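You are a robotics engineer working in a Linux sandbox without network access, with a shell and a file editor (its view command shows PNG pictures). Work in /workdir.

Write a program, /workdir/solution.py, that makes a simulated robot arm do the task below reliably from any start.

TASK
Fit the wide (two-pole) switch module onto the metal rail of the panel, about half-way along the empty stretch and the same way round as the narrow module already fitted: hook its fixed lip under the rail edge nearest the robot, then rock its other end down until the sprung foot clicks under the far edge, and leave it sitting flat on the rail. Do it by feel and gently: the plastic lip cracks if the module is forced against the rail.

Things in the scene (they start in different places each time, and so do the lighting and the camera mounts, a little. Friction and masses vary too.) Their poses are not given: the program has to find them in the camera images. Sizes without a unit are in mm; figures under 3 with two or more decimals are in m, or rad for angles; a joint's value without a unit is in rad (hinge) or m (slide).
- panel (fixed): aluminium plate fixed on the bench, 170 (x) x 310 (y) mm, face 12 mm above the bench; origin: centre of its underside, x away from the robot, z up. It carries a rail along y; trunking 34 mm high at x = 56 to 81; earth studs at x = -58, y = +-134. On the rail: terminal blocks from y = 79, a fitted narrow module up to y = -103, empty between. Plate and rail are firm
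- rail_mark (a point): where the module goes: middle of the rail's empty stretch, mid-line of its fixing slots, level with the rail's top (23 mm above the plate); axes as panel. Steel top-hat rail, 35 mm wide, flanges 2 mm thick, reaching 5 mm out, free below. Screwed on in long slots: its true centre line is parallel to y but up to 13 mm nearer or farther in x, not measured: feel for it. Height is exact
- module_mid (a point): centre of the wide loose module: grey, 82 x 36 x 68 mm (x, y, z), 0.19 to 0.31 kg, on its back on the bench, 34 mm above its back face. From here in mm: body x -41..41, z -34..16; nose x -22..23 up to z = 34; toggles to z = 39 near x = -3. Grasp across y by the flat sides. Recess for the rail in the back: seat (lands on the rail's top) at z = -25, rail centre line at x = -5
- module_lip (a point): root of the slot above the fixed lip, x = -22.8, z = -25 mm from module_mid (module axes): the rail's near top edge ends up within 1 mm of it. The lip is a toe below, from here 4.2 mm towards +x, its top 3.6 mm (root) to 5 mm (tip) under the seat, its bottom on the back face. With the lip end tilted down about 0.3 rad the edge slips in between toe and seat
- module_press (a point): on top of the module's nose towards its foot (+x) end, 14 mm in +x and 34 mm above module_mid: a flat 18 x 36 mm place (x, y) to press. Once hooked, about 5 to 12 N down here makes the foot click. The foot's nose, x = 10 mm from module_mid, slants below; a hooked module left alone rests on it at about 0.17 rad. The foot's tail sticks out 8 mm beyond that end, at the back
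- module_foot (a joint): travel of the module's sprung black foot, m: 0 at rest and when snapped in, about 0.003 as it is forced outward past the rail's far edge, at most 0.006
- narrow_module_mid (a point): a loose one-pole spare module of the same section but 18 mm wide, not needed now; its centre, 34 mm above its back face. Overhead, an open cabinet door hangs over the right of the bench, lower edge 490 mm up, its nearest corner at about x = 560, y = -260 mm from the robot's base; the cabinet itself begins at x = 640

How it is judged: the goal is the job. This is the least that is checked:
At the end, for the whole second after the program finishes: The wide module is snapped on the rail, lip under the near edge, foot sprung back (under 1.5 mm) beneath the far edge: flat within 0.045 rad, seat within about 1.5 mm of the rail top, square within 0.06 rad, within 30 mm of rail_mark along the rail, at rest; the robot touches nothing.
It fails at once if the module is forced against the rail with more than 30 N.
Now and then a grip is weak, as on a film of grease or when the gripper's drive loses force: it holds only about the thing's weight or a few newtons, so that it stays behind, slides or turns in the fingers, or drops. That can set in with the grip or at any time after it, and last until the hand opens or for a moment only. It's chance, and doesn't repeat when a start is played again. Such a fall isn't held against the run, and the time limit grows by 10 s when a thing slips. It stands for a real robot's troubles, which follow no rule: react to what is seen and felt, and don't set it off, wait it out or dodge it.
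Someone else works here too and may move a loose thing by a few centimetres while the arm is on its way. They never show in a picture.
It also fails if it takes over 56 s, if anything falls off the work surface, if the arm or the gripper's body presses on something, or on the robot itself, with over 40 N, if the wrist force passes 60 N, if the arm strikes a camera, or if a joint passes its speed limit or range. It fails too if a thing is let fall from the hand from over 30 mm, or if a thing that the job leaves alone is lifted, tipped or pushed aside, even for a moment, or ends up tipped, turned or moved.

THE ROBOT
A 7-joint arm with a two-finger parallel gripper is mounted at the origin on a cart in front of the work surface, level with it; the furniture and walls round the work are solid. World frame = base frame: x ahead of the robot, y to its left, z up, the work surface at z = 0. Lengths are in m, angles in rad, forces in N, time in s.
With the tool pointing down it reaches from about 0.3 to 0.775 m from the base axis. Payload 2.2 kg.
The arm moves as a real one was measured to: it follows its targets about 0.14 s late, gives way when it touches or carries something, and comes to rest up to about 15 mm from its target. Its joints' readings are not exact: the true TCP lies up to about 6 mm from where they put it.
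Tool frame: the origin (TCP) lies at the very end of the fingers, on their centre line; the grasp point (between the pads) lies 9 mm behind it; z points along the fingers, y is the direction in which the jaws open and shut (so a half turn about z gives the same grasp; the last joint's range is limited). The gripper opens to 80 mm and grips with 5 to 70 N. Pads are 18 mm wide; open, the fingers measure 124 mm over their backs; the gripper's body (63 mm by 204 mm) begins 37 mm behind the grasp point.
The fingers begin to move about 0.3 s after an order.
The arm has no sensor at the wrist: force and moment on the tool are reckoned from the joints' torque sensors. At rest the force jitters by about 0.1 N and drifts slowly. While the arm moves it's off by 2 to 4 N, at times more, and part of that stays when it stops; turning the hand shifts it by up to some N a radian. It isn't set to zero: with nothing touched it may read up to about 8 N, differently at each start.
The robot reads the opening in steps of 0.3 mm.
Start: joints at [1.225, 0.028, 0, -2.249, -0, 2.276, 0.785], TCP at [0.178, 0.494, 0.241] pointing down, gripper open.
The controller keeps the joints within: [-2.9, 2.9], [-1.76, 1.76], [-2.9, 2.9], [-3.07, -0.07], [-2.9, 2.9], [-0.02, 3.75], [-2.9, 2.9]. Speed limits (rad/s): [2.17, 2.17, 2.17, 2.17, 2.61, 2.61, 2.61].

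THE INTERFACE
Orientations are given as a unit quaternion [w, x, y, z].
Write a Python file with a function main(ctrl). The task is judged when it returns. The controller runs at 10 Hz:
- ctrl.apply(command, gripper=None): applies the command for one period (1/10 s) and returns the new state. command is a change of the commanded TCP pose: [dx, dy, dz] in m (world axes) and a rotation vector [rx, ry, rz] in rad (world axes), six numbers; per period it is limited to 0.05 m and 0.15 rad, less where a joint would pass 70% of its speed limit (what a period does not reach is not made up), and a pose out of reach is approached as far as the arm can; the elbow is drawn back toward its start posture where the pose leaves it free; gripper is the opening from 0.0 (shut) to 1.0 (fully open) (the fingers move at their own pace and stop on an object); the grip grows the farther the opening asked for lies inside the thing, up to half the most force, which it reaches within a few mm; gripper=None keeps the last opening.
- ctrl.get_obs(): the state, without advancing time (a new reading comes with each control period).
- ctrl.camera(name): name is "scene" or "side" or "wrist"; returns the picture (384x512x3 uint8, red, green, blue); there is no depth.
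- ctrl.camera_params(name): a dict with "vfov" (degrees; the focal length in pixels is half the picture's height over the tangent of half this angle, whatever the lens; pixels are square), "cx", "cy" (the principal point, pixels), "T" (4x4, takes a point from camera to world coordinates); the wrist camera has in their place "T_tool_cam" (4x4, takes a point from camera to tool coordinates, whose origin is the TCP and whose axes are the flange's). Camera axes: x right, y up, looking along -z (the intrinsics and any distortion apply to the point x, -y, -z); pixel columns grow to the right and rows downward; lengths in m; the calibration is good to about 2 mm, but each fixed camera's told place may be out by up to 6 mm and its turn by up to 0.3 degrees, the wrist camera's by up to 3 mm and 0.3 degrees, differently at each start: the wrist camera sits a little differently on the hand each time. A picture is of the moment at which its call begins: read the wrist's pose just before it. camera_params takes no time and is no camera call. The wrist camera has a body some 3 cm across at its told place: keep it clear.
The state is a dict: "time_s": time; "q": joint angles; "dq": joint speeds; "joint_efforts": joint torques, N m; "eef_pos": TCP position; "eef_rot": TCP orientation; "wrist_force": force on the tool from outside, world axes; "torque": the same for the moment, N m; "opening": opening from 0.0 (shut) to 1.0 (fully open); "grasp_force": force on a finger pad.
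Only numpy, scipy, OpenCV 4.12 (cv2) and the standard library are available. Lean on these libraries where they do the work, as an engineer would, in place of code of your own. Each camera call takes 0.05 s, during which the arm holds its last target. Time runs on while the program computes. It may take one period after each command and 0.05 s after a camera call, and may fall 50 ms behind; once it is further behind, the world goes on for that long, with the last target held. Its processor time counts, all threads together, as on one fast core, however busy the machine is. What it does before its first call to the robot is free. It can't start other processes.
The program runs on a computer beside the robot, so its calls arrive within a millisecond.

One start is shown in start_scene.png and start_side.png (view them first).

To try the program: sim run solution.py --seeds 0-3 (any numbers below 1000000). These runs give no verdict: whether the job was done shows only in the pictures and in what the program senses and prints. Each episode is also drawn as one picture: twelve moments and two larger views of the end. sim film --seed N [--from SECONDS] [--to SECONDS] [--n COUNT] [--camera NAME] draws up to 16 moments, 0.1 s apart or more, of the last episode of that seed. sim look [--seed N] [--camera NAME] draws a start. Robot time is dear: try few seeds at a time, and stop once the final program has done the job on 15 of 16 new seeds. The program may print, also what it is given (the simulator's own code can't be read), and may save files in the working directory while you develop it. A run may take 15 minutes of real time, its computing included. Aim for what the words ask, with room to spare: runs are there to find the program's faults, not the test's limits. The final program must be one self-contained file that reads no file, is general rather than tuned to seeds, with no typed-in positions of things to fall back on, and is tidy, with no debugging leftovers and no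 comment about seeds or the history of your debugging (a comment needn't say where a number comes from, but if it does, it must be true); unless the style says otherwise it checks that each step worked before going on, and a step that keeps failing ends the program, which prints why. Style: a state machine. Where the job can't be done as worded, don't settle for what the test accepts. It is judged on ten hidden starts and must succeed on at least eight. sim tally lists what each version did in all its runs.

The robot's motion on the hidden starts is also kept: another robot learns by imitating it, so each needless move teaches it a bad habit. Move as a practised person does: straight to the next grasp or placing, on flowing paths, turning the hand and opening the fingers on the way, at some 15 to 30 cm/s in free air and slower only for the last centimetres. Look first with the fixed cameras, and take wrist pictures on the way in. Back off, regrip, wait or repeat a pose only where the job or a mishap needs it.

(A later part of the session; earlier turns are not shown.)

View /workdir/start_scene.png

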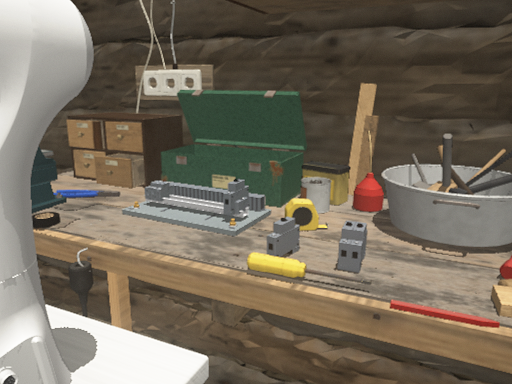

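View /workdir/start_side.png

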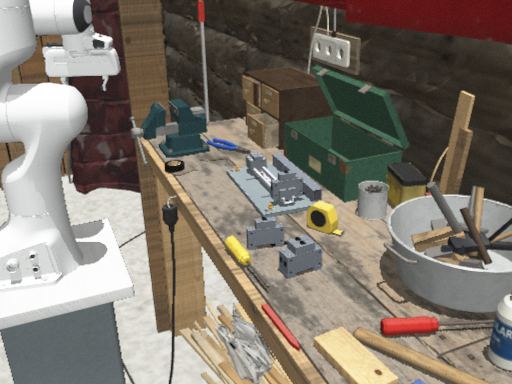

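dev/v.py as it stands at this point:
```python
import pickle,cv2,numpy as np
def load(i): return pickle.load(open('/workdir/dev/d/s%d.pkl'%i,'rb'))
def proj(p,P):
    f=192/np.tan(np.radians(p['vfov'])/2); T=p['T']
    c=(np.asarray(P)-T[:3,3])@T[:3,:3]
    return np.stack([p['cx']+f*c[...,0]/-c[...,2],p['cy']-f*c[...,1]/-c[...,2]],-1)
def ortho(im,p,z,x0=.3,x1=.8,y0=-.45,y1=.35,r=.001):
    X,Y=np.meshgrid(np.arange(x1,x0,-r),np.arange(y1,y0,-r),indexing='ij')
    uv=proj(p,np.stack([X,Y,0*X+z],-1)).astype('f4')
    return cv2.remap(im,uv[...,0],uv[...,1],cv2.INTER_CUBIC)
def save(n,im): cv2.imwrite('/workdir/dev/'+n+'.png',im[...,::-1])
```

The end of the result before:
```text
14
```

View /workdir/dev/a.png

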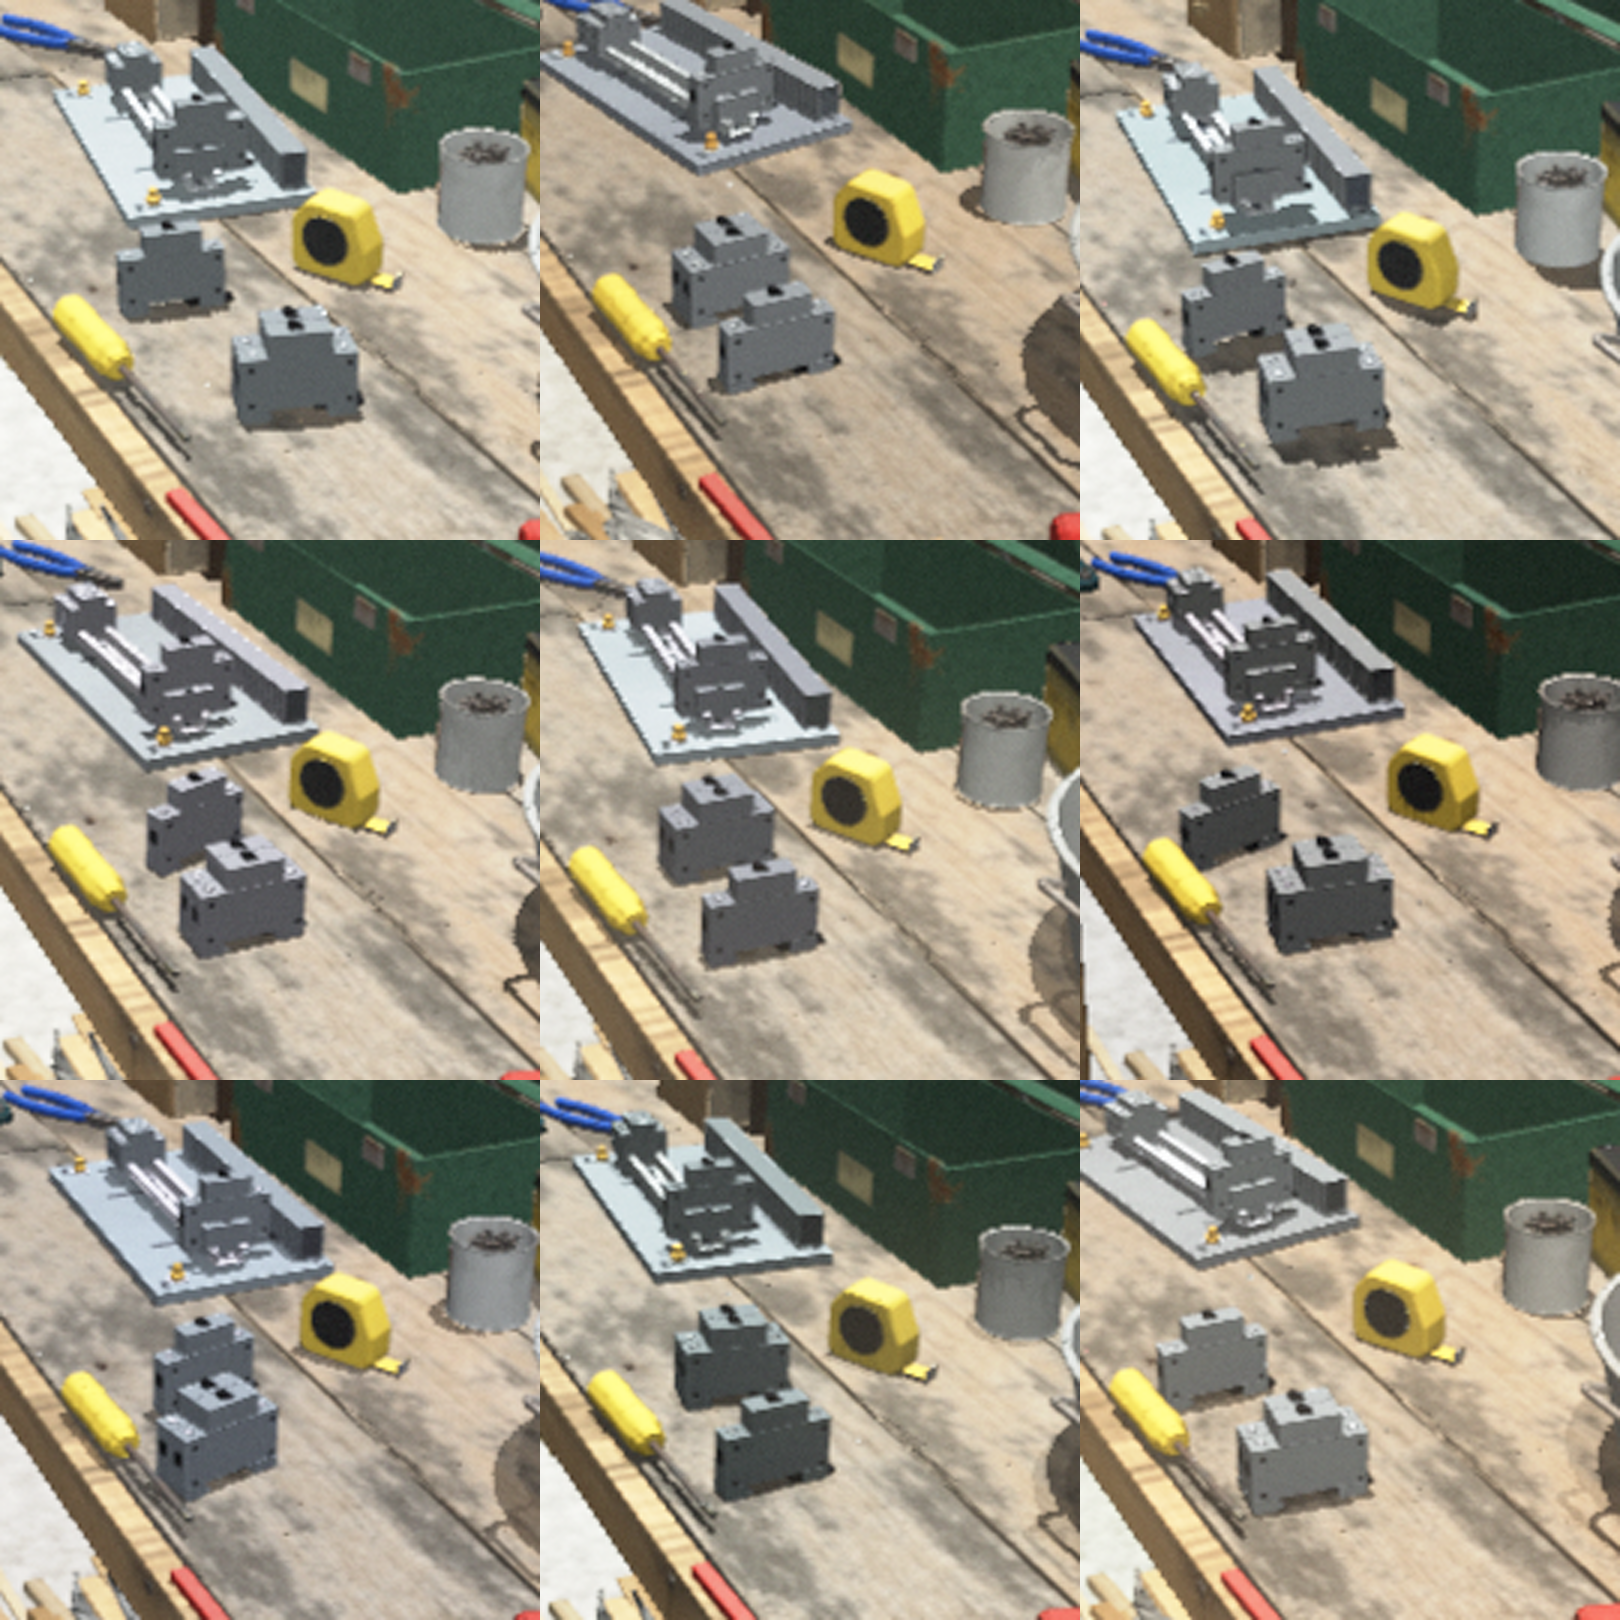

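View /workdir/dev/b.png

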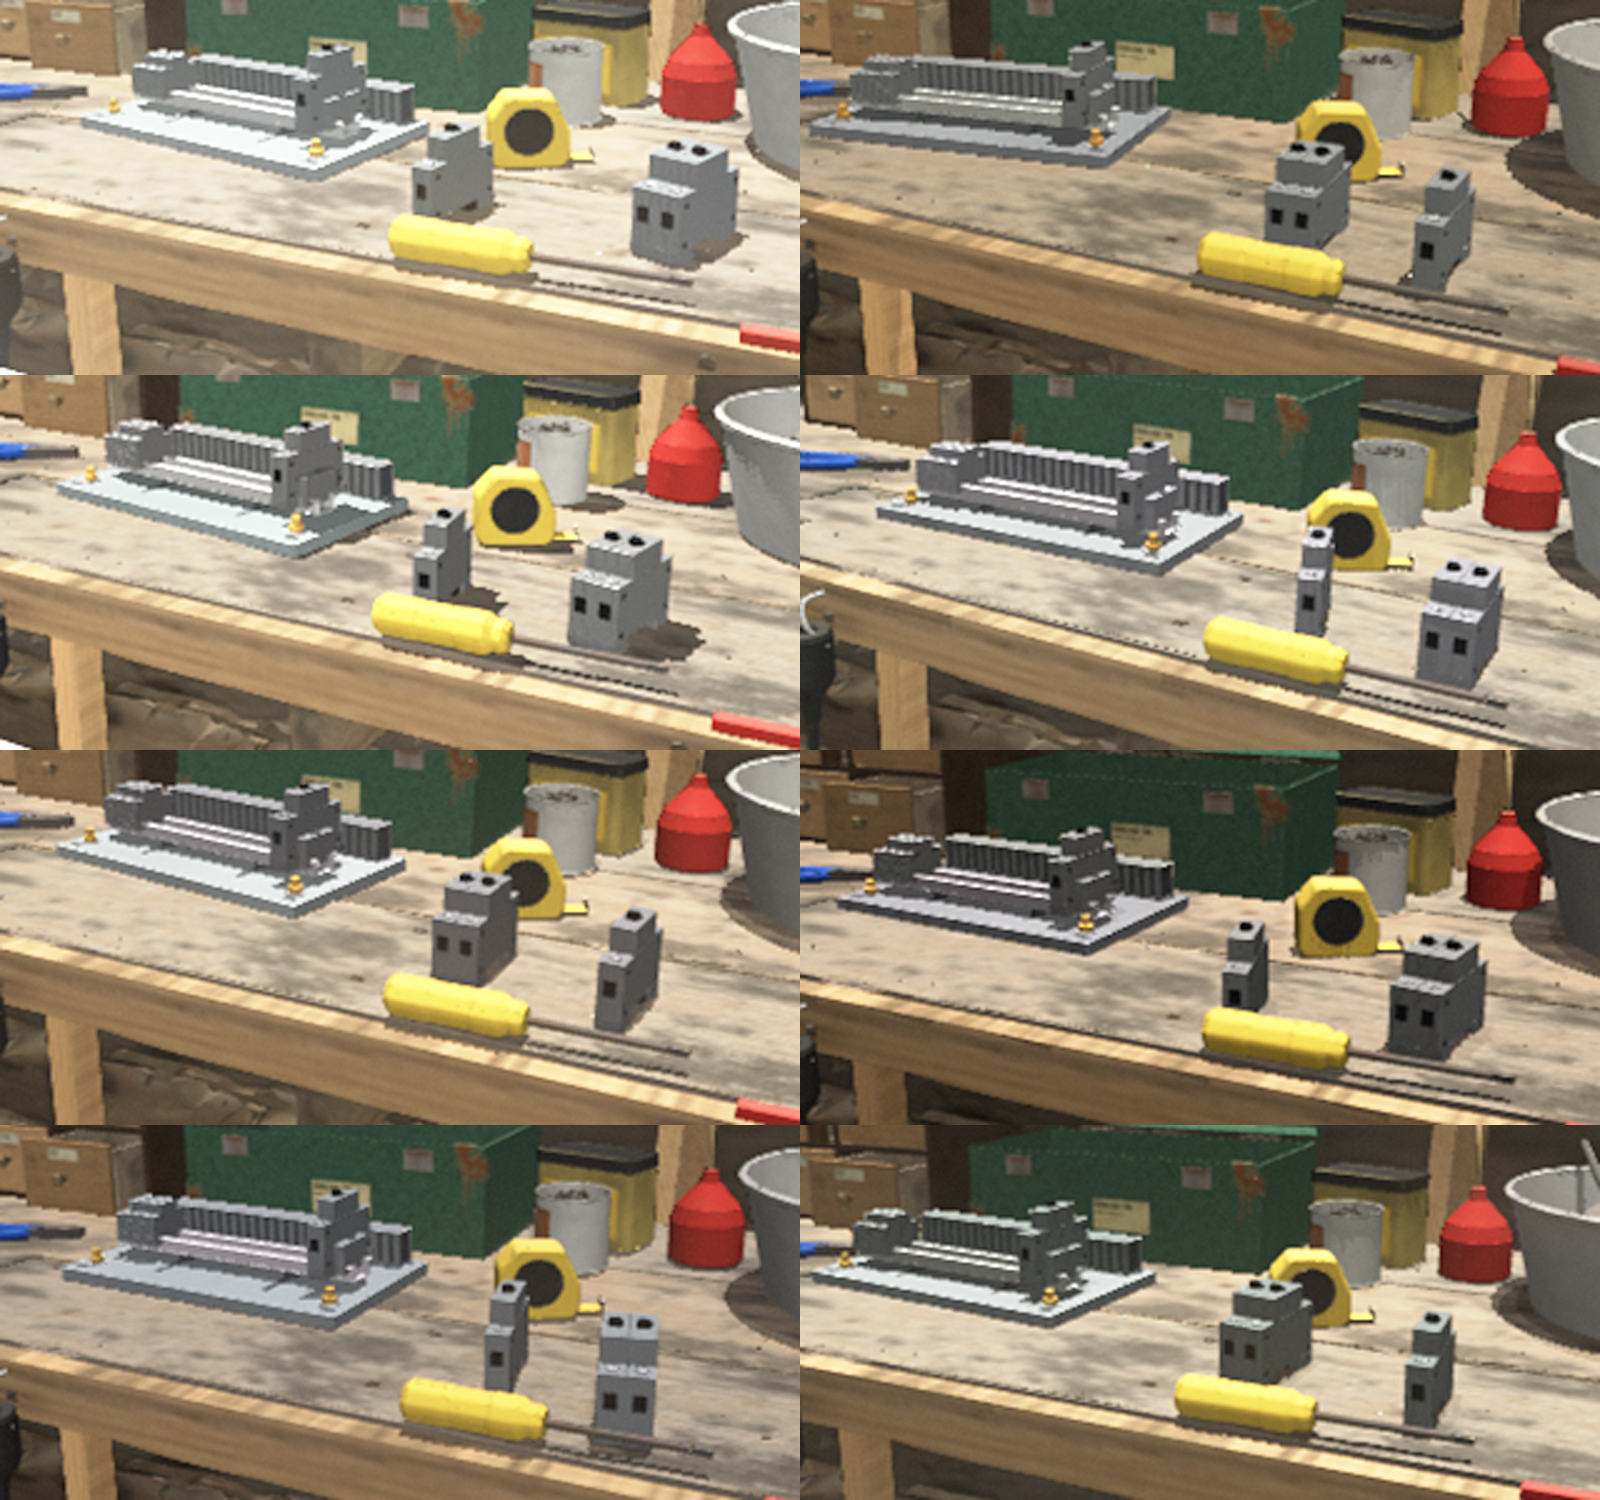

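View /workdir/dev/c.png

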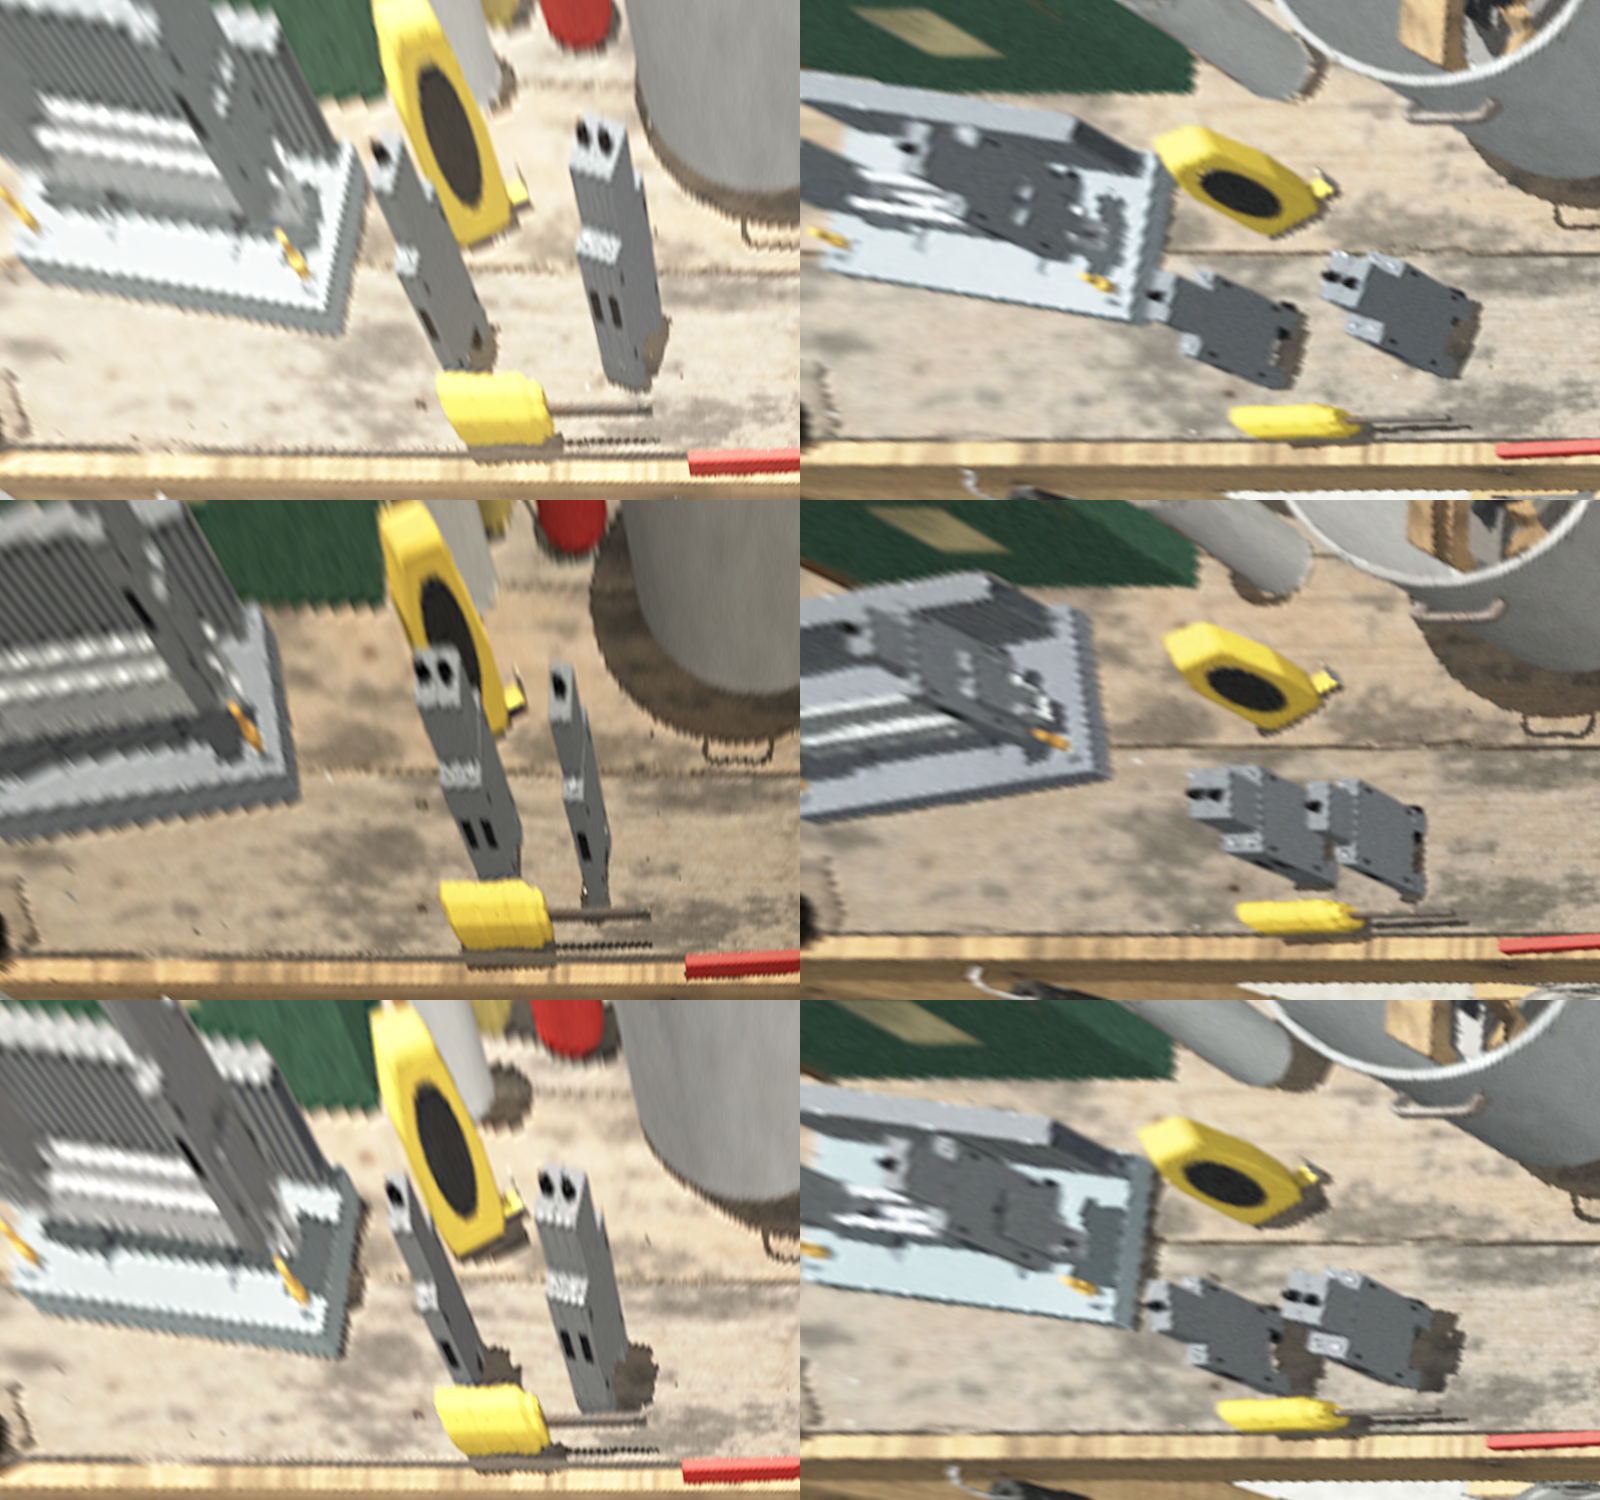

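```bash
cd /workdir; cat > dev/p1.py <<'E'
import numpy as np, pickle
from scipy.spatial.transform import Rotation as R
def rot(o): return R.from_quat(o['eef_rot'],scalar_first=True)
def down(yaw,tilt=0): return R.from_euler('z',yaw)*R.from_euler('y',-tilt)*R.from_euler('x',np.pi)
def main(ctrl):
    o=ctrl.get_obs(); S={'p':np.array(o['eef_pos']),'r':rot(o)}; log=[]; pics=[]
    def step(p,r,g=None,pic=False):
        o=ctrl.apply(np.r_[p-S['p'],(r*S['r'].inv()).as_rotvec()],g); S['p']=p;S['r']=r
        log.append((o,p,r.as_quat()))
        if pic: snap()
    def snap():
        o=ctrl.get_obs(); pics.append((o,ctrl.camera('wrist')))
    def go(p,r,T,hold=8,pic=0):
        p0,r0=S['p'],S['r']; n=int(T*10); rv=(r*r0.inv()).as_rotvec()
        for i in range(1,n+1):
            s=i/n; s=s*s*(3-2*s)
            step(p0+(np.array(p)-p0)*s,R.from_rotvec(rv*s)*r0,pic=pic and i%pic==0)
        for i in range(hold): step(S['p'],S['r'])
        snap()
    go([.55,.17,.22],down(-.15),2.5,pic=5)
    go([.55,.17,.14],down(-.15),1.)
    go([.55,.17,.14],down(-.15,.3),1.)
    go([.44,-.12,.2],down(0),2,pic=5)
    go([.44,-.27,.2],down(0),1.)
    go([.44,-.27,.12],down(0),1.)
    for i in range(30): step(S['p']+[.0005,0,0],S['r'])
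    for i in range(30): step(S['p']-[.0005,0,0],S['r'])
    for i in range(20): step(S['p']+[0,0,.0005],S['r'])
    for i in range(20): step(S['p']-[0,0,.0005],S['r'])
    for i in range(12): step(S['p'],S['r'],.45)
    snap()
    pickle.dump((log,pics,ctrl.camera_params('wrist')),open('/workdir/dev/d/e0.pkl','wb'))
E
sim run dev/p1.py --seeds 0; cd dev; python3 - <<'E'
from v import *
from scipy.spatial.transform import Rotation as R
np.set_printoptions(precision=1,suppress=True,linewidth=200)
log,pics,wp=pickle.load(open('d/e0.pkl','rb'))
for i,(o,p,q) in enumerate(log):
  if i%2==0: print('%.2f'%o['time_s'],p*1e3,(o['eef_pos']-p)*1e3,(R.from_quat(o['eef_rot'],scalar_first=True)*R.from_quat(q).inv()).as_rotvec()*1e3,o['wrist_force'],o['torque']*100,'%.3f'%o['opening'])
ims=[p[1] for p in pics]; print(len(ims))
ims+= [ims[0]*0]*(16-len(ims))
save('a',np.vstack([np.hstack(ims[i*4:i*4+4]) for i in range(4)]))
E
```

View /workdir/dev/a.png

```text
seed 0: ran (26.6 s)
  peaks (forces smoothed over 0.04 s; joint_speed as a share of its limit): {'wrist_N': 1.27, 'joint_speed': 0.3}
seed 0 drawn, picture: /workdir/pics/film_15_0.png
1 run
0.10 [179.6 492.1 240.8] [-1.8  1.5  0.1] [0.1 0.  6.5] [ 1.7  1.8 -3. ] [ 23.4 -43.  -12. ] 1.002
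0.30 [192.6 480.7 240. ] [-10.6  10.2  -0.3] [-2.5  0.9 45.3] [-0.2  0.7 -2.9] [  1.4 -14.9  -1.2] 1.002
0.50 [216.5 459.9 238.7] [-15.8  19.   -3.5] [-12.2   5.   79. ] [ 1.4  2.  -4.3] [ 21.5 -44.   -9.7] 1.002
0.75 [249.  431.7 236.9] [-17.   24.   -5.9] [-19.1   9.9  97. ] [ 2.3  3.1 -4.1] [ 40.7 -62.2 -18.1] 1.002
0.95 [287.8 398.  234.7] [-22.  29.  -5.] [-17.5  13.  116.4] [ 3.2  1.2 -3.6] [ 12.5 -73.2 -14.9] 1.002
1.20 [330.6 360.8 232.3] [-16.6  22.5  -4.2] [-12.6  16.5 106.6] [ 5.9  1.3 -4.1] [   7.3 -110.8  -25.3] 1.002
1.40 [375.1 322.1 229.8] [-26.3  28.7  -2.8] [ -8.3  16.9 127.9] [ 5.7  2.2 -5. ] [  12.2 -110.6  -28.8] 1.002
1.60 [419.  283.9 227.3] [-29.7  23.7   0.1] [ -1.8  13.1 129.7] [ 7.6  0.1 -4.5] [ -19.8 -135.4  -34.6] 1.002
1.85 [460.1 248.2 225. ] [-32.   14.5   3. ] [  0.6   6.2 118.5] [ 7.6 -2.7 -3.7] [ -64.9 -133.6  -37.1] 1.002
2.05 [496. 217. 223.] [-32.7  14.3   4. ] [ -4.   -2.4 116.5] [ 8.8 -3.7 -4. ] [ -78.8 -147.3  -43.9] 1.002
2.30 [524.5 192.2 221.4] [-20.6   5.    1.2] [-5.8 -8.9 83.7] [ 7.7 -4.1 -3.5] [ -81.3 -125.9  -39.7] 1.002
2.50 [543.2 175.9 220.4] [-17.8   5.7  -0.4] [ -6.9 -13.1  71.9] [ 9.  -6.1 -5. ] [-122.3 -144.8  -51.3] 1.002
2.70 [550. 170. 220.] [-8.5 -2.5 -1.2] [-10.3 -13.6  41.6] [ 8.7 -6.8 -4.3] [-129.3 -136.9  -49.9] 1.002
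2.95 [550. 170. 220.] [-2.7 -5.8 -2.1] [-11.7 -12.6  23. ] [ 9.  -6.6 -3.3] [-123.2 -147.3  -52.3] 1.002
3.15 [550. 170. 220.] [-3.2 -3.1 -2.3] [ -8.1 -11.4  21.2] [ 9.8 -6.8 -4.4] [-131.2 -158.4  -57.1] 1.002
3.35 [550. 170. 220.] [-3.1 -2.7 -2.6] [ -4.8 -10.1  19.5] [ 9.6 -7.  -3.7] [-131.9 -156.5  -56.1] 1.002
3.55 [550. 170. 220.] [-3.  -2.6 -2.8] [-1.6 -8.9 18.1] [ 9.  -6.6 -3.6] [-124.5 -143.9  -52.5] 1.002
3.80 [550.  170.  211.7] [-3.2 -2.2  4.8] [ 1.1 -6.9 17.1] [ 8.9 -7.  -3.6] [-133.1 -145.7  -54.5] 1.002
4.00 [550.  170.  191.8] [-4.1 -2.3 16.7] [-1.9  3.4 17.3] [ 7.6 -5.7 -2.6] [-108.2 -129.6  -46. ] 1.002
4.20 [550.  170.  168.2] [-2.  -2.3 20. ] [-7.9  5.2 17.8] [ 8.7 -5.7 -3. ] [-107.6 -144.1  -47.5] 1.002
4.40 [550.  170.  148.3] [-1.2 -2.5 14.1] [-14.4   6.5  19. ] [ 7.8 -6.8 -4.9] [-133.7 -130.3  -46.1] 1.002
4.60 [550. 170. 140.] [-0.8 -2.8  3.7] [-17.7   8.2  19.8] [ 8.5 -6.6 -3.6] [-121.7 -143.   -47.9] 1.002
4.80 [550. 170. 140.] [-0.7 -2.7 -2. ] [-16.3   9.7  19.4] [ 8.  -6.5 -3.8] [-121.8 -133.4  -44.3] 1.002
5.00 [550. 170. 140.] [-0.5 -2.4 -2.1] [-13.    9.7  18.7] [ 7.9 -6.6 -3.7] [-125.1 -131.2  -45.2] 1.002
5.20 [550. 170. 140.] [-0.6 -2.1 -2.3] [-10.1  10.4  18. ] [ 7.7 -7.  -3.5] [-130.  -130.1  -45.4] 1.002
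5.40 [550. 170. 140.] [-0.7 -1.7 -2.5] [-7.5 11.3 16.7] [ 7.9 -6.8 -3.6] [-128.8 -135.2  -46.8] 1.002
5.65 [550. 170. 140.] [ 0.9 -0.8 -2. ] [ 1.2 34.1 13.4] [ 7.7 -7.  -3.6] [-133.6 -126.9  -48. ] 1.002
5.85 [550. 170. 140.] [ 6.  -0.3 -3.6] [10.3 61.   8.5] [ 8.8 -5.8 -3.5] [-109.1 -134.2  -52.5] 1.002
6.05 [550. 170. 140.] [ 9.7 -0.7 -8.4] [ 9.  71.3  6.8] [ 8.4 -6.2 -2.7] [-106.9 -113.8  -57.9] 1.002
6.25 [550. 170. 140.] [ 9.5  0.7 -9.9] [ 4.2 61.8  7.3] [ 9.  -6.7 -2.5] [-112.1 -109.7  -71.6] 1.002
6.45 [550. 170. 140.] [ 7.2  0.9 -9.4] [-1.5 34.   6.8] [ 8.9 -6.3 -1. ] [ -96.6 -103.5  -73.9] 1.002
6.65 [550. 170. 140.] [ 5.4  1.  -8.9] [-2.7 18.3  6.7] [ 8.6 -6.3 -0.9] [-93.3 -95.2 -73.9] 1.002
6.85 [550. 170. 140.] [ 5.6  0.8 -8.1] [-2.8 16.5  6.6] [ 8.4 -5.8 -1.2] [-88.8 -85.1 -69.7] 1.002
7.05 [550. 170. 140.] [ 5.6  0.9 -8. ] [-3.3 16.1  6.8] [ 8.2 -5.8 -1.2] [-87.2 -82.9 -67.8] 1.002
7.25 [550. 170. 140.] [ 5.6  0.9 -8. ] [-3.8 15.7  6.7] [ 8.2 -5.7 -1.3] [-84.7 -85.2 -66.8] 1.002
7.50 [546.9 161.9 141.7] [ 8.2  8.7 -9.7] [-4.6  7.8  2.1] [ 9.  -5.3 -1.1] [-80.7 -95.8 -67.3] 1.002
7.70 [538.6 139.8 146.2] [ 13.6  20.3 -13.3] [ -8.2 -10.  -14.2] [ 9.4 -4.6 -1.9] [ -74.4 -100.9  -67.3] 1.002
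7.95 [526.2 107.4 153. ] [ 19.   17.8 -14.1] [-17.  -27.7 -16.1] [ 8.2 -6.2 -1.3] [-96.6 -88.5 -67.8] 1.002
8.15 [511.3  67.9 161.1] [ 22.5  25.5 -16. ] [-18.6 -32.4 -19.9] [ 8.7 -5.7 -1.6] [ -93.2 -104.2  -66.7] 1.002
8.35 [495.  25. 170.] [ 23.8  26.2 -16.1] [-21.  -31.2 -21.5] [ 8.9 -6.9 -2.1] [-111.6 -113.9  -66.5] 1.002
8.60 [478.7 -17.9 178.9] [ 20.8  24.4 -13.5] [-21.6 -27.7 -19.1] [ 9.2 -6.3 -3.3] [-113.8 -123.4  -63. ] 1.002
8.80 [463.8 -57.4 187. ] [ 19.6  24.  -13.8] [-24.6 -22.9 -17.1] [ 9.2 -5.2 -3.3] [ -93.4 -133.1  -52.6] 1.002
9.05 [451.4 -89.8 193.8] [ 14.5  11.2 -10.2] [-23.5 -13.9 -15.8] [ 7.5 -6.6 -4. ] [-118.8 -115.8  -45.3] 1.002
9.25 [ 443.1 -111.9  198.3] [ 11.7  12.2 -10.6] [-19.  -10.  -13.3] [ 8.5 -5.5 -2.7] [ -99.1 -140.2  -46.1] 1.002
9.45 [ 440. -120.  200.] [ 6.2  3.6 -9.6] [-14.3  -1.8 -10.5] [ 7.9 -5.8 -4. ] [-108.8 -131.5  -43. ] 1.002
9.70 [ 440. -120.  200.] [ 3.5 -2.  -8.6] [-12.6   2.2  -8.8] [ 8.4 -6.4 -3.9] [-122.2 -141.8  -45.9] 1.002
9.90 [ 440. -120.  200.] [ 3.7 -0.8 -8.5] [-13.3   2.7  -6.1] [ 8.5 -6.4 -3.2] [-120.1 -144.3  -45.8] 1.002
10.10 [ 440. -120.  200.] [ 3.7 -0.9 -8.4] [-14.3   2.8  -5.8] [ 8.5 -6.5 -2.8] [-117.8 -144.6  -46.5] 1.002
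10.30 [ 440. -120.  200.] [ 3.6 -1.2 -8.3] [-15.3   3.   -5.7] [ 8.8 -6.7 -2.9] [-120.4 -150.   -48.3] 1.002
10.55 [ 440.  -135.6  200. ] [ 2.9 11.6 -8.2] [-15.9   3.1  -4. ] [ 8.5 -4.9 -3. ] [ -97.2 -140.7  -43.2] 1.002
10.75 [ 440.  -172.8  200. ] [-0.3 29.1 -5.8] [-17.2  -1.    0.2] [ 8.  -4.2 -3.5] [ -85.7 -134.9  -40.3] 1.002
10.95 [ 440.  -217.2  200. ] [-4.7 33.9  0.4] [-16.6  -9.2  -0.2] [ 9.2 -4.7 -4.5] [ -95.7 -149.4  -47.3] 1.002
11.15 [ 440.  -254.4  200. ] [-7.  27.3  2.4] [-16.3 -11.3  -2.4] [ 7.8 -5.7 -4. ] [-106.8 -129.5  -43.6] 1.002
11.35 [ 440. -270.  200.] [-6.3 11.1  0.4] [-17.9  -6.5  -3.8] [ 7.2 -5.1 -4.1] [ -93.7 -118.6  -38.9] 1.002
11.55 [ 440. -270.  200.] [-4.6 -0.2 -2.3] [-20.   -0.4  -4.9] [ 8.6 -5.  -4.1] [ -94.5 -141.5  -43.5] 1.002
11.75 [ 440. -270.  200.] [-2.9  1.3 -2.6] [-19.3   0.3  -0.8] [ 9.  -5.3 -3.7] [ -99.5 -149.4  -45.5] 1.002
11.95 [ 440. -270.  200.] [-2.5  1.9 -2.7] [-18.3  -0.1   0.4] [ 9.4 -5.2 -4.1] [ -99.9 -157.6  -47.7] 1.002
12.15 [ 440. -270.  200.] [-2.7  1.6 -2.7] [-17.5  -0.6  -0.5] [ 9.4 -5.3 -4.1] [-103.6 -157.7  -48.4] 1.002
12.40 [ 440.  -270.   191.7] [-2.7  1.7  5.2] [-16.4  -0.4  -0.6] [ 8.8 -5.2 -3.8] [-102.1 -146.6  -46.3] 1.002
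12.60 [ 440.  -270.   171.8] [-3.6  2.3 17.3] [-11.9   9.4  -0.9] [ 9.5 -4.5 -2.9] [ -90.  -159.8  -48. ] 1.002
12.80 [ 440.  -270.   148.2] [-1.8  1.6 21. ] [-11.   12.3  -2. ] [10.  -4.3 -3.7] [ -86.  -170.3  -49.4] 1.002
13.00 [ 440.  -270.   128.3] [-1.2  1.2 15.1] [-10.3  15.9  -1.6] [ 9.3 -5.3 -3.2] [ -97.7 -158.7  -47. ] 1.002
13.20 [ 440. -270.  120.] [-1.2  1.   4.3] [-9.7 19.2 -1.4] [ 8.5 -5.5 -3.6] [-104.8 -145.5  -44.5] 1.002
13.40 [ 440. -270.  120.] [-1.5  1.  -1.9] [-8.6 20.5 -1.6] [ 7.  -6.2 -3.8] [-116.6 -122.7  -38.5] 1.002
13.60 [ 440. -270.  120.] [-1.3  1.  -1.9] [-7.3 18.7 -2.2] [ 7.  -6.  -3.4] [-113.3 -122.9  -38. ] 1.002
13.80 [ 440. -270.  120.] [-1.1  1.1 -1.9] [-5.9 17.6 -2.6] [ 7.4 -6.1 -3.5] [-115.9 -127.9  -40.7] 1.002
14.00 [ 440. -270.  120.] [-1.   1.3 -2. ] [-4.4 16.8 -2.8] [ 7.2 -5.7 -3.3] [-109.  -122.7  -38.6] 1.002
14.25 [ 441. -270.  120.] [-1.9  1.5 -2.1] [-3.  15.9 -3. ] [ 7.  -5.6 -3.1] [-106.7 -120.2  -38.7] 1.002
14.45 [ 442. -270.  120.] [-2.5  2.1 -2.2] [-1.8 14.9 -2.3] [ 7.1 -6.  -3.3] [-114.6 -121.7  -39.9] 1.002
14.65 [ 443. -270.  120.] [-3.1  2.6 -2.2] [-0.7 14.  -1.7] [ 7.2 -6.2 -3.8] [-118.7 -123.2  -40.6] 1.002
14.85 [ 444. -270.  120.] [-3.8  3.1 -2.3] [ 0.3 13.1 -1.1] [ 7.4 -6.2 -3.7] [-119.3 -125.2  -41.7] 1.002
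15.05 [ 445. -270.  120.] [-4.3  3.5 -2.1] [ 1.1 12.  -0.5] [ 7.4 -6.2 -3.5] [-118.8 -125.6  -42. ] 1.002
15.25 [ 446. -270.  120.] [-4.4  3.6 -1.7] [ 1.5 10.4  0.2] [ 7.3 -6.2 -3.3] [-120.7 -124.1  -41.7] 1.002
15.45 [ 447. -270.  120.] [-4.5  3.8 -1.2] [1.6 8.6 1. ] [ 7.4 -6.3 -3.8] [-123.7 -122.1  -42.1] 1.002
15.65 [ 448. -270.  120.] [-4.6  3.9 -0.7] [1.8 6.9 1.6] [ 8.  -6.5 -4.1] [-125.2 -132.4  -46. ] 1.002
15.85 [ 449. -270.  120.] [-4.7  4.  -0.2] [1.8 5.2 2.3] [ 7.7 -5.9 -3.9] [-118.9 -129.3  -43.6] 1.002
16.05 [ 450. -270.  120.] [-4.8  4.1  0.2] [1.9 3.7 3. ] [ 7.8 -5.3 -4. ] [-106.  -131.4  -43.2] 1.002
16.25 [ 451. -270.  120.] [-4.9  4.2  0.7] [1.9 2.2 3.7] [ 7.8 -5.2 -3.6] [-103.6 -129.4  -43.3] 1.002
16.45 [ 452. -270.  120.] [-4.9  4.2  0.7] [2.1 1.2 4.5] [ 7.7 -5.2 -3.8] [-103.3 -128.4  -42.7] 1.002
16.65 [ 453. -270.  120.] [-4.8  4.2  0.6] [2.2 0.3 5.3] [ 7.9 -4.7 -4. ] [ -95.  -131.2  -43.4] 1.002
16.85 [ 454. -270.  120.] [-4.8  4.2  0.5] [ 2.4 -0.5  6.1] [ 7.9 -4.6 -4.1] [ -96.9 -130.7  -44. ] 1.002
17.05 [ 455. -270.  120.] [-4.6  4.1  0.5] [ 2.4 -1.5  6.8] [ 8.3 -5.2 -3.7] [-102.4 -137.1  -45.8] 1.002
17.25 [ 454. -270.  120.] [-3.1  4.1  0.3] [ 2.7 -1.8  7.1] [ 7.9 -5.1 -3.8] [-103.5 -133.3  -45.6] 1.002
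17.45 [ 453. -270.  120.] [-2.4  3.7  0.3] [ 3.1 -1.9  6.1] [ 8.  -5.9 -3.8] [-117.3 -133.3  -44.9] 1.002
17.65 [ 452. -270.  120.] [-1.6  3.3  0.3] [ 3.4 -2.1  5. ] [ 7.8 -6.3 -4.9] [-126.5 -127.8  -46. ] 1.002
17.85 [ 451. -270.  120.] [-0.9  2.9  0.3] [ 3.6 -2.3  4. ] [ 7.5 -5.5 -4.7] [-113.4 -123.7  -43.5] 1.002
18.05 [ 450. -270.  120.] [-0.1  2.6  0.2] [ 4.  -2.3  3.1] [ 8.2 -5.6 -4.1] [-112.4 -135.5  -46.7] 1.002
18.25 [ 449. -270.  120.] [0.7 2.2 0.2] [ 4.2 -2.5  2.1] [ 8.  -5.7 -4.3] [-113.5 -132.4  -45.6] 1.002
18.45 [ 448. -270.  120.] [1.5 1.8 0.2] [ 4.4 -2.7  1.3] [ 8.3 -6.1 -4.1] [-120.8 -137.9  -47.6] 1.002
18.65 [ 447. -270.  120.] [2.3 1.4 0.2] [ 4.6 -2.8  0.4] [ 8.4 -5.8 -4.1] [-115.6 -137.9  -46.9] 1.002
18.85 [ 446. -270.  120.] [3.  1.1 0.2] [ 4.8 -2.9 -0.6] [ 8.3 -5.9 -4.1] [-118.3 -137.   -47.4] 1.002
19.05 [ 445. -270.  120.] [ 3.4  0.8 -0.1] [ 5.4 -2.3 -1.6] [ 9.2 -6.4 -4.3] [-126.4 -149.9  -52.1] 1.002
19.25 [ 444. -270.  120.] [ 3.6  0.8 -0.6] [ 6.4 -1.1 -2.5] [ 9.1 -5.5 -4. ] [-111.5 -150.6  -51.5] 1.002
19.45 [ 443. -270.  120.] [ 3.8  0.8 -1.1] [ 7.2 -0.1 -3.5] [ 8.8 -5.8 -4.3] [-117.9 -145.7  -49.3] 1.002
19.65 [ 442. -270.  120.] [ 4.   0.8 -1.6] [ 8.   0.9 -4.5] [ 9.3 -5.  -3.6] [-100.3 -155.7  -52.2] 1.002
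19.85 [ 441. -270.  120.] [ 4.2  0.7 -2.1] [ 8.8  2.  -5.3] [ 9.1 -5.3 -3.6] [-104.  -153.4  -51. ] 1.002
20.05 [ 440. -270.  120.] [ 4.4  0.7 -2.5] [ 9.7  3.1 -6.2] [ 9.1 -4.8 -3.2] [ -94.8 -153.7  -50.3] 1.002
20.25 [ 440. -270.  121.] [ 3.9  0.6 -3.8] [10.1  3.6 -6.9] [ 9.2 -4.7 -3.3] [ -93.8 -154.4  -51. ] 1.002
20.45 [ 440. -270.  122.] [ 3.9  0.6 -4.8] [10.3  3.5 -6.9] [ 9.3 -4.9 -3.3] [ -97.3 -156.4  -51.6] 1.002
20.65 [ 440. -270.  123.] [ 4.   0.7 -5.8] [10.5  3.4 -6.9] [ 9.5 -4.8 -3.4] [ -97.8 -159.4  -52.5] 1.002
20.85 [ 440. -270.  124.] [ 4.   0.7 -6.8] [10.6  3.3 -6.8] [ 9.4 -4.9 -3.3] [ -97.  -158.6  -52.4] 1.002
21.05 [ 440. -270.  125.] [ 4.   0.8 -7.8] [10.8  3.3 -6.8] [ 9.4 -4.8 -3.3] [ -96.6 -157.   -52.1] 1.002
21.25 [ 440. -270.  126.] [ 4.   0.8 -8.8] [10.9  3.2 -6.9] [ 9.4 -4.8 -3.3] [ -95.8 -157.6  -51.5] 1.002
21.45 [ 440. -270.  127.] [ 4.1  0.7 -9.6] [10.7  2.7 -6.9] [ 9.4 -4.4 -3.5] [ -89.8 -156.   -50.6] 1.002
21.65 [ 440. -270.  128.] [ 4.4  0.5 -9.7] [10.   1.2 -7. ] [ 9.5 -4.5 -4.2] [ -95.7 -156.   -51. ] 1.002
21.85 [ 440. -270.  129.] [ 4.8  0.3 -9.6] [ 9.1 -0.7 -7. ] [ 9.7 -4.2 -3.9] [ -87.9 -159.9  -53.6] 1.002
22.05 [ 440. -270.  130.] [ 5.2  0.2 -9.7] [ 8.3 -2.3 -7. ] [ 9.  -4.3 -3.6] [ -87.3 -148.8  -49.5] 1.002
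22.25 [ 440. -270.  129.] [ 5.4  0.1 -8.2] [ 7.8 -3.2 -6.9] [ 8.9 -4.5 -4.1] [ -91.8 -148.2  -49.7] 1.002
22.45 [ 440. -270.  128.] [ 5.3  0.1 -7.2] [ 8.  -3.2 -7. ] [ 9.1 -4.3 -3.9] [ -90.8 -149.4  -49.4] 1.002
22.65 [ 440. -270.  127.] [ 5.3  0.1 -6.2] [ 8.  -3.2 -7. ] [ 9.  -4.4 -3.9] [ -91.3 -148.2  -49.1] 1.002
22.85 [ 440. -270.  126.] [ 5.3  0.1 -5.2] [ 8.1 -3.3 -7. ] [ 9.1 -4.3 -4. ] [ -90.2 -149.   -49.6] 1.002
23.05 [ 440. -270.  125.] [ 5.3  0.1 -4.2] [ 8.2 -3.3 -7.1] [ 9.  -4.4 -3.8] [ -91.  -148.8  -49.8] 1.002
23.25 [ 440. -270.  124.] [ 5.1  0.2 -3.4] [ 8.5 -2.9 -7.1] [ 8.8 -4.2 -3.9] [ -89.3 -144.5  -48.1] 1.002
23.45 [ 440. -270.  123.] [ 4.7  0.5 -2.7] [ 9.  -2.1 -7.2] [ 8.8 -4.2 -3.9] [ -88.4 -145.2  -48.7] 1.002
23.65 [ 440. -270.  122.] [ 4.3  0.8 -2.1] [ 9.6 -1.2 -7.1] [ 8.7 -5.  -3.7] [ -99.4 -145.6  -48.8] 1.002
23.85 [ 440. -270.  121.] [ 3.9  1.  -1.4] [10.2 -0.5 -7.2] [ 8.9 -5.  -3.9] [-102.2 -147.   -50.8] 1.002
24.05 [ 440. -270.  120.] [ 3.4  1.2 -0.8] [10.7  0.3 -7.3] [ 9.  -5.  -4.6] [-105.9 -148.4  -50.6] 1.002
24.25 [ 440. -270.  120.] [ 3.2  1.4 -1. ] [11.1  0.9 -7.2] [ 9.4 -5.2 -4.2] [-107.8 -154.6  -52.9] 1.002
24.45 [ 440. -270.  120.] [ 3.2  1.5 -1.1] [11.1  0.9 -7.2] [ 9.4 -5.4 -4.3] [-110.9 -155.3  -52.7] 0.922
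24.65 [ 440. -270.  120.] [ 3.2  1.4 -1. ] [11.2  0.8 -7.2] [ 9.2 -5.3 -4.1] [-108.7 -154.   -52.7] 0.683
24.85 [ 440. -270.  120.] [ 3.2  1.4 -1. ] [11.2  0.8 -7.2] [ 9.2 -5.4 -4.2] [-109.  -152.6  -52.2] 0.468
25.05 [ 440. -270.  120.] [ 3.2  1.5 -1. ] [11.2  0.8 -7.2] [ 9.3 -5.4 -4.2] [-110.1 -152.8  -52.2] 0.451
25.25 [ 440. -270.  120.] [ 3.2  1.4 -1. ] [11.2  0.8 -7.4] [ 9.2 -5.4 -4.3] [-110.1 -152.1  -51.9] 0.451
16
```

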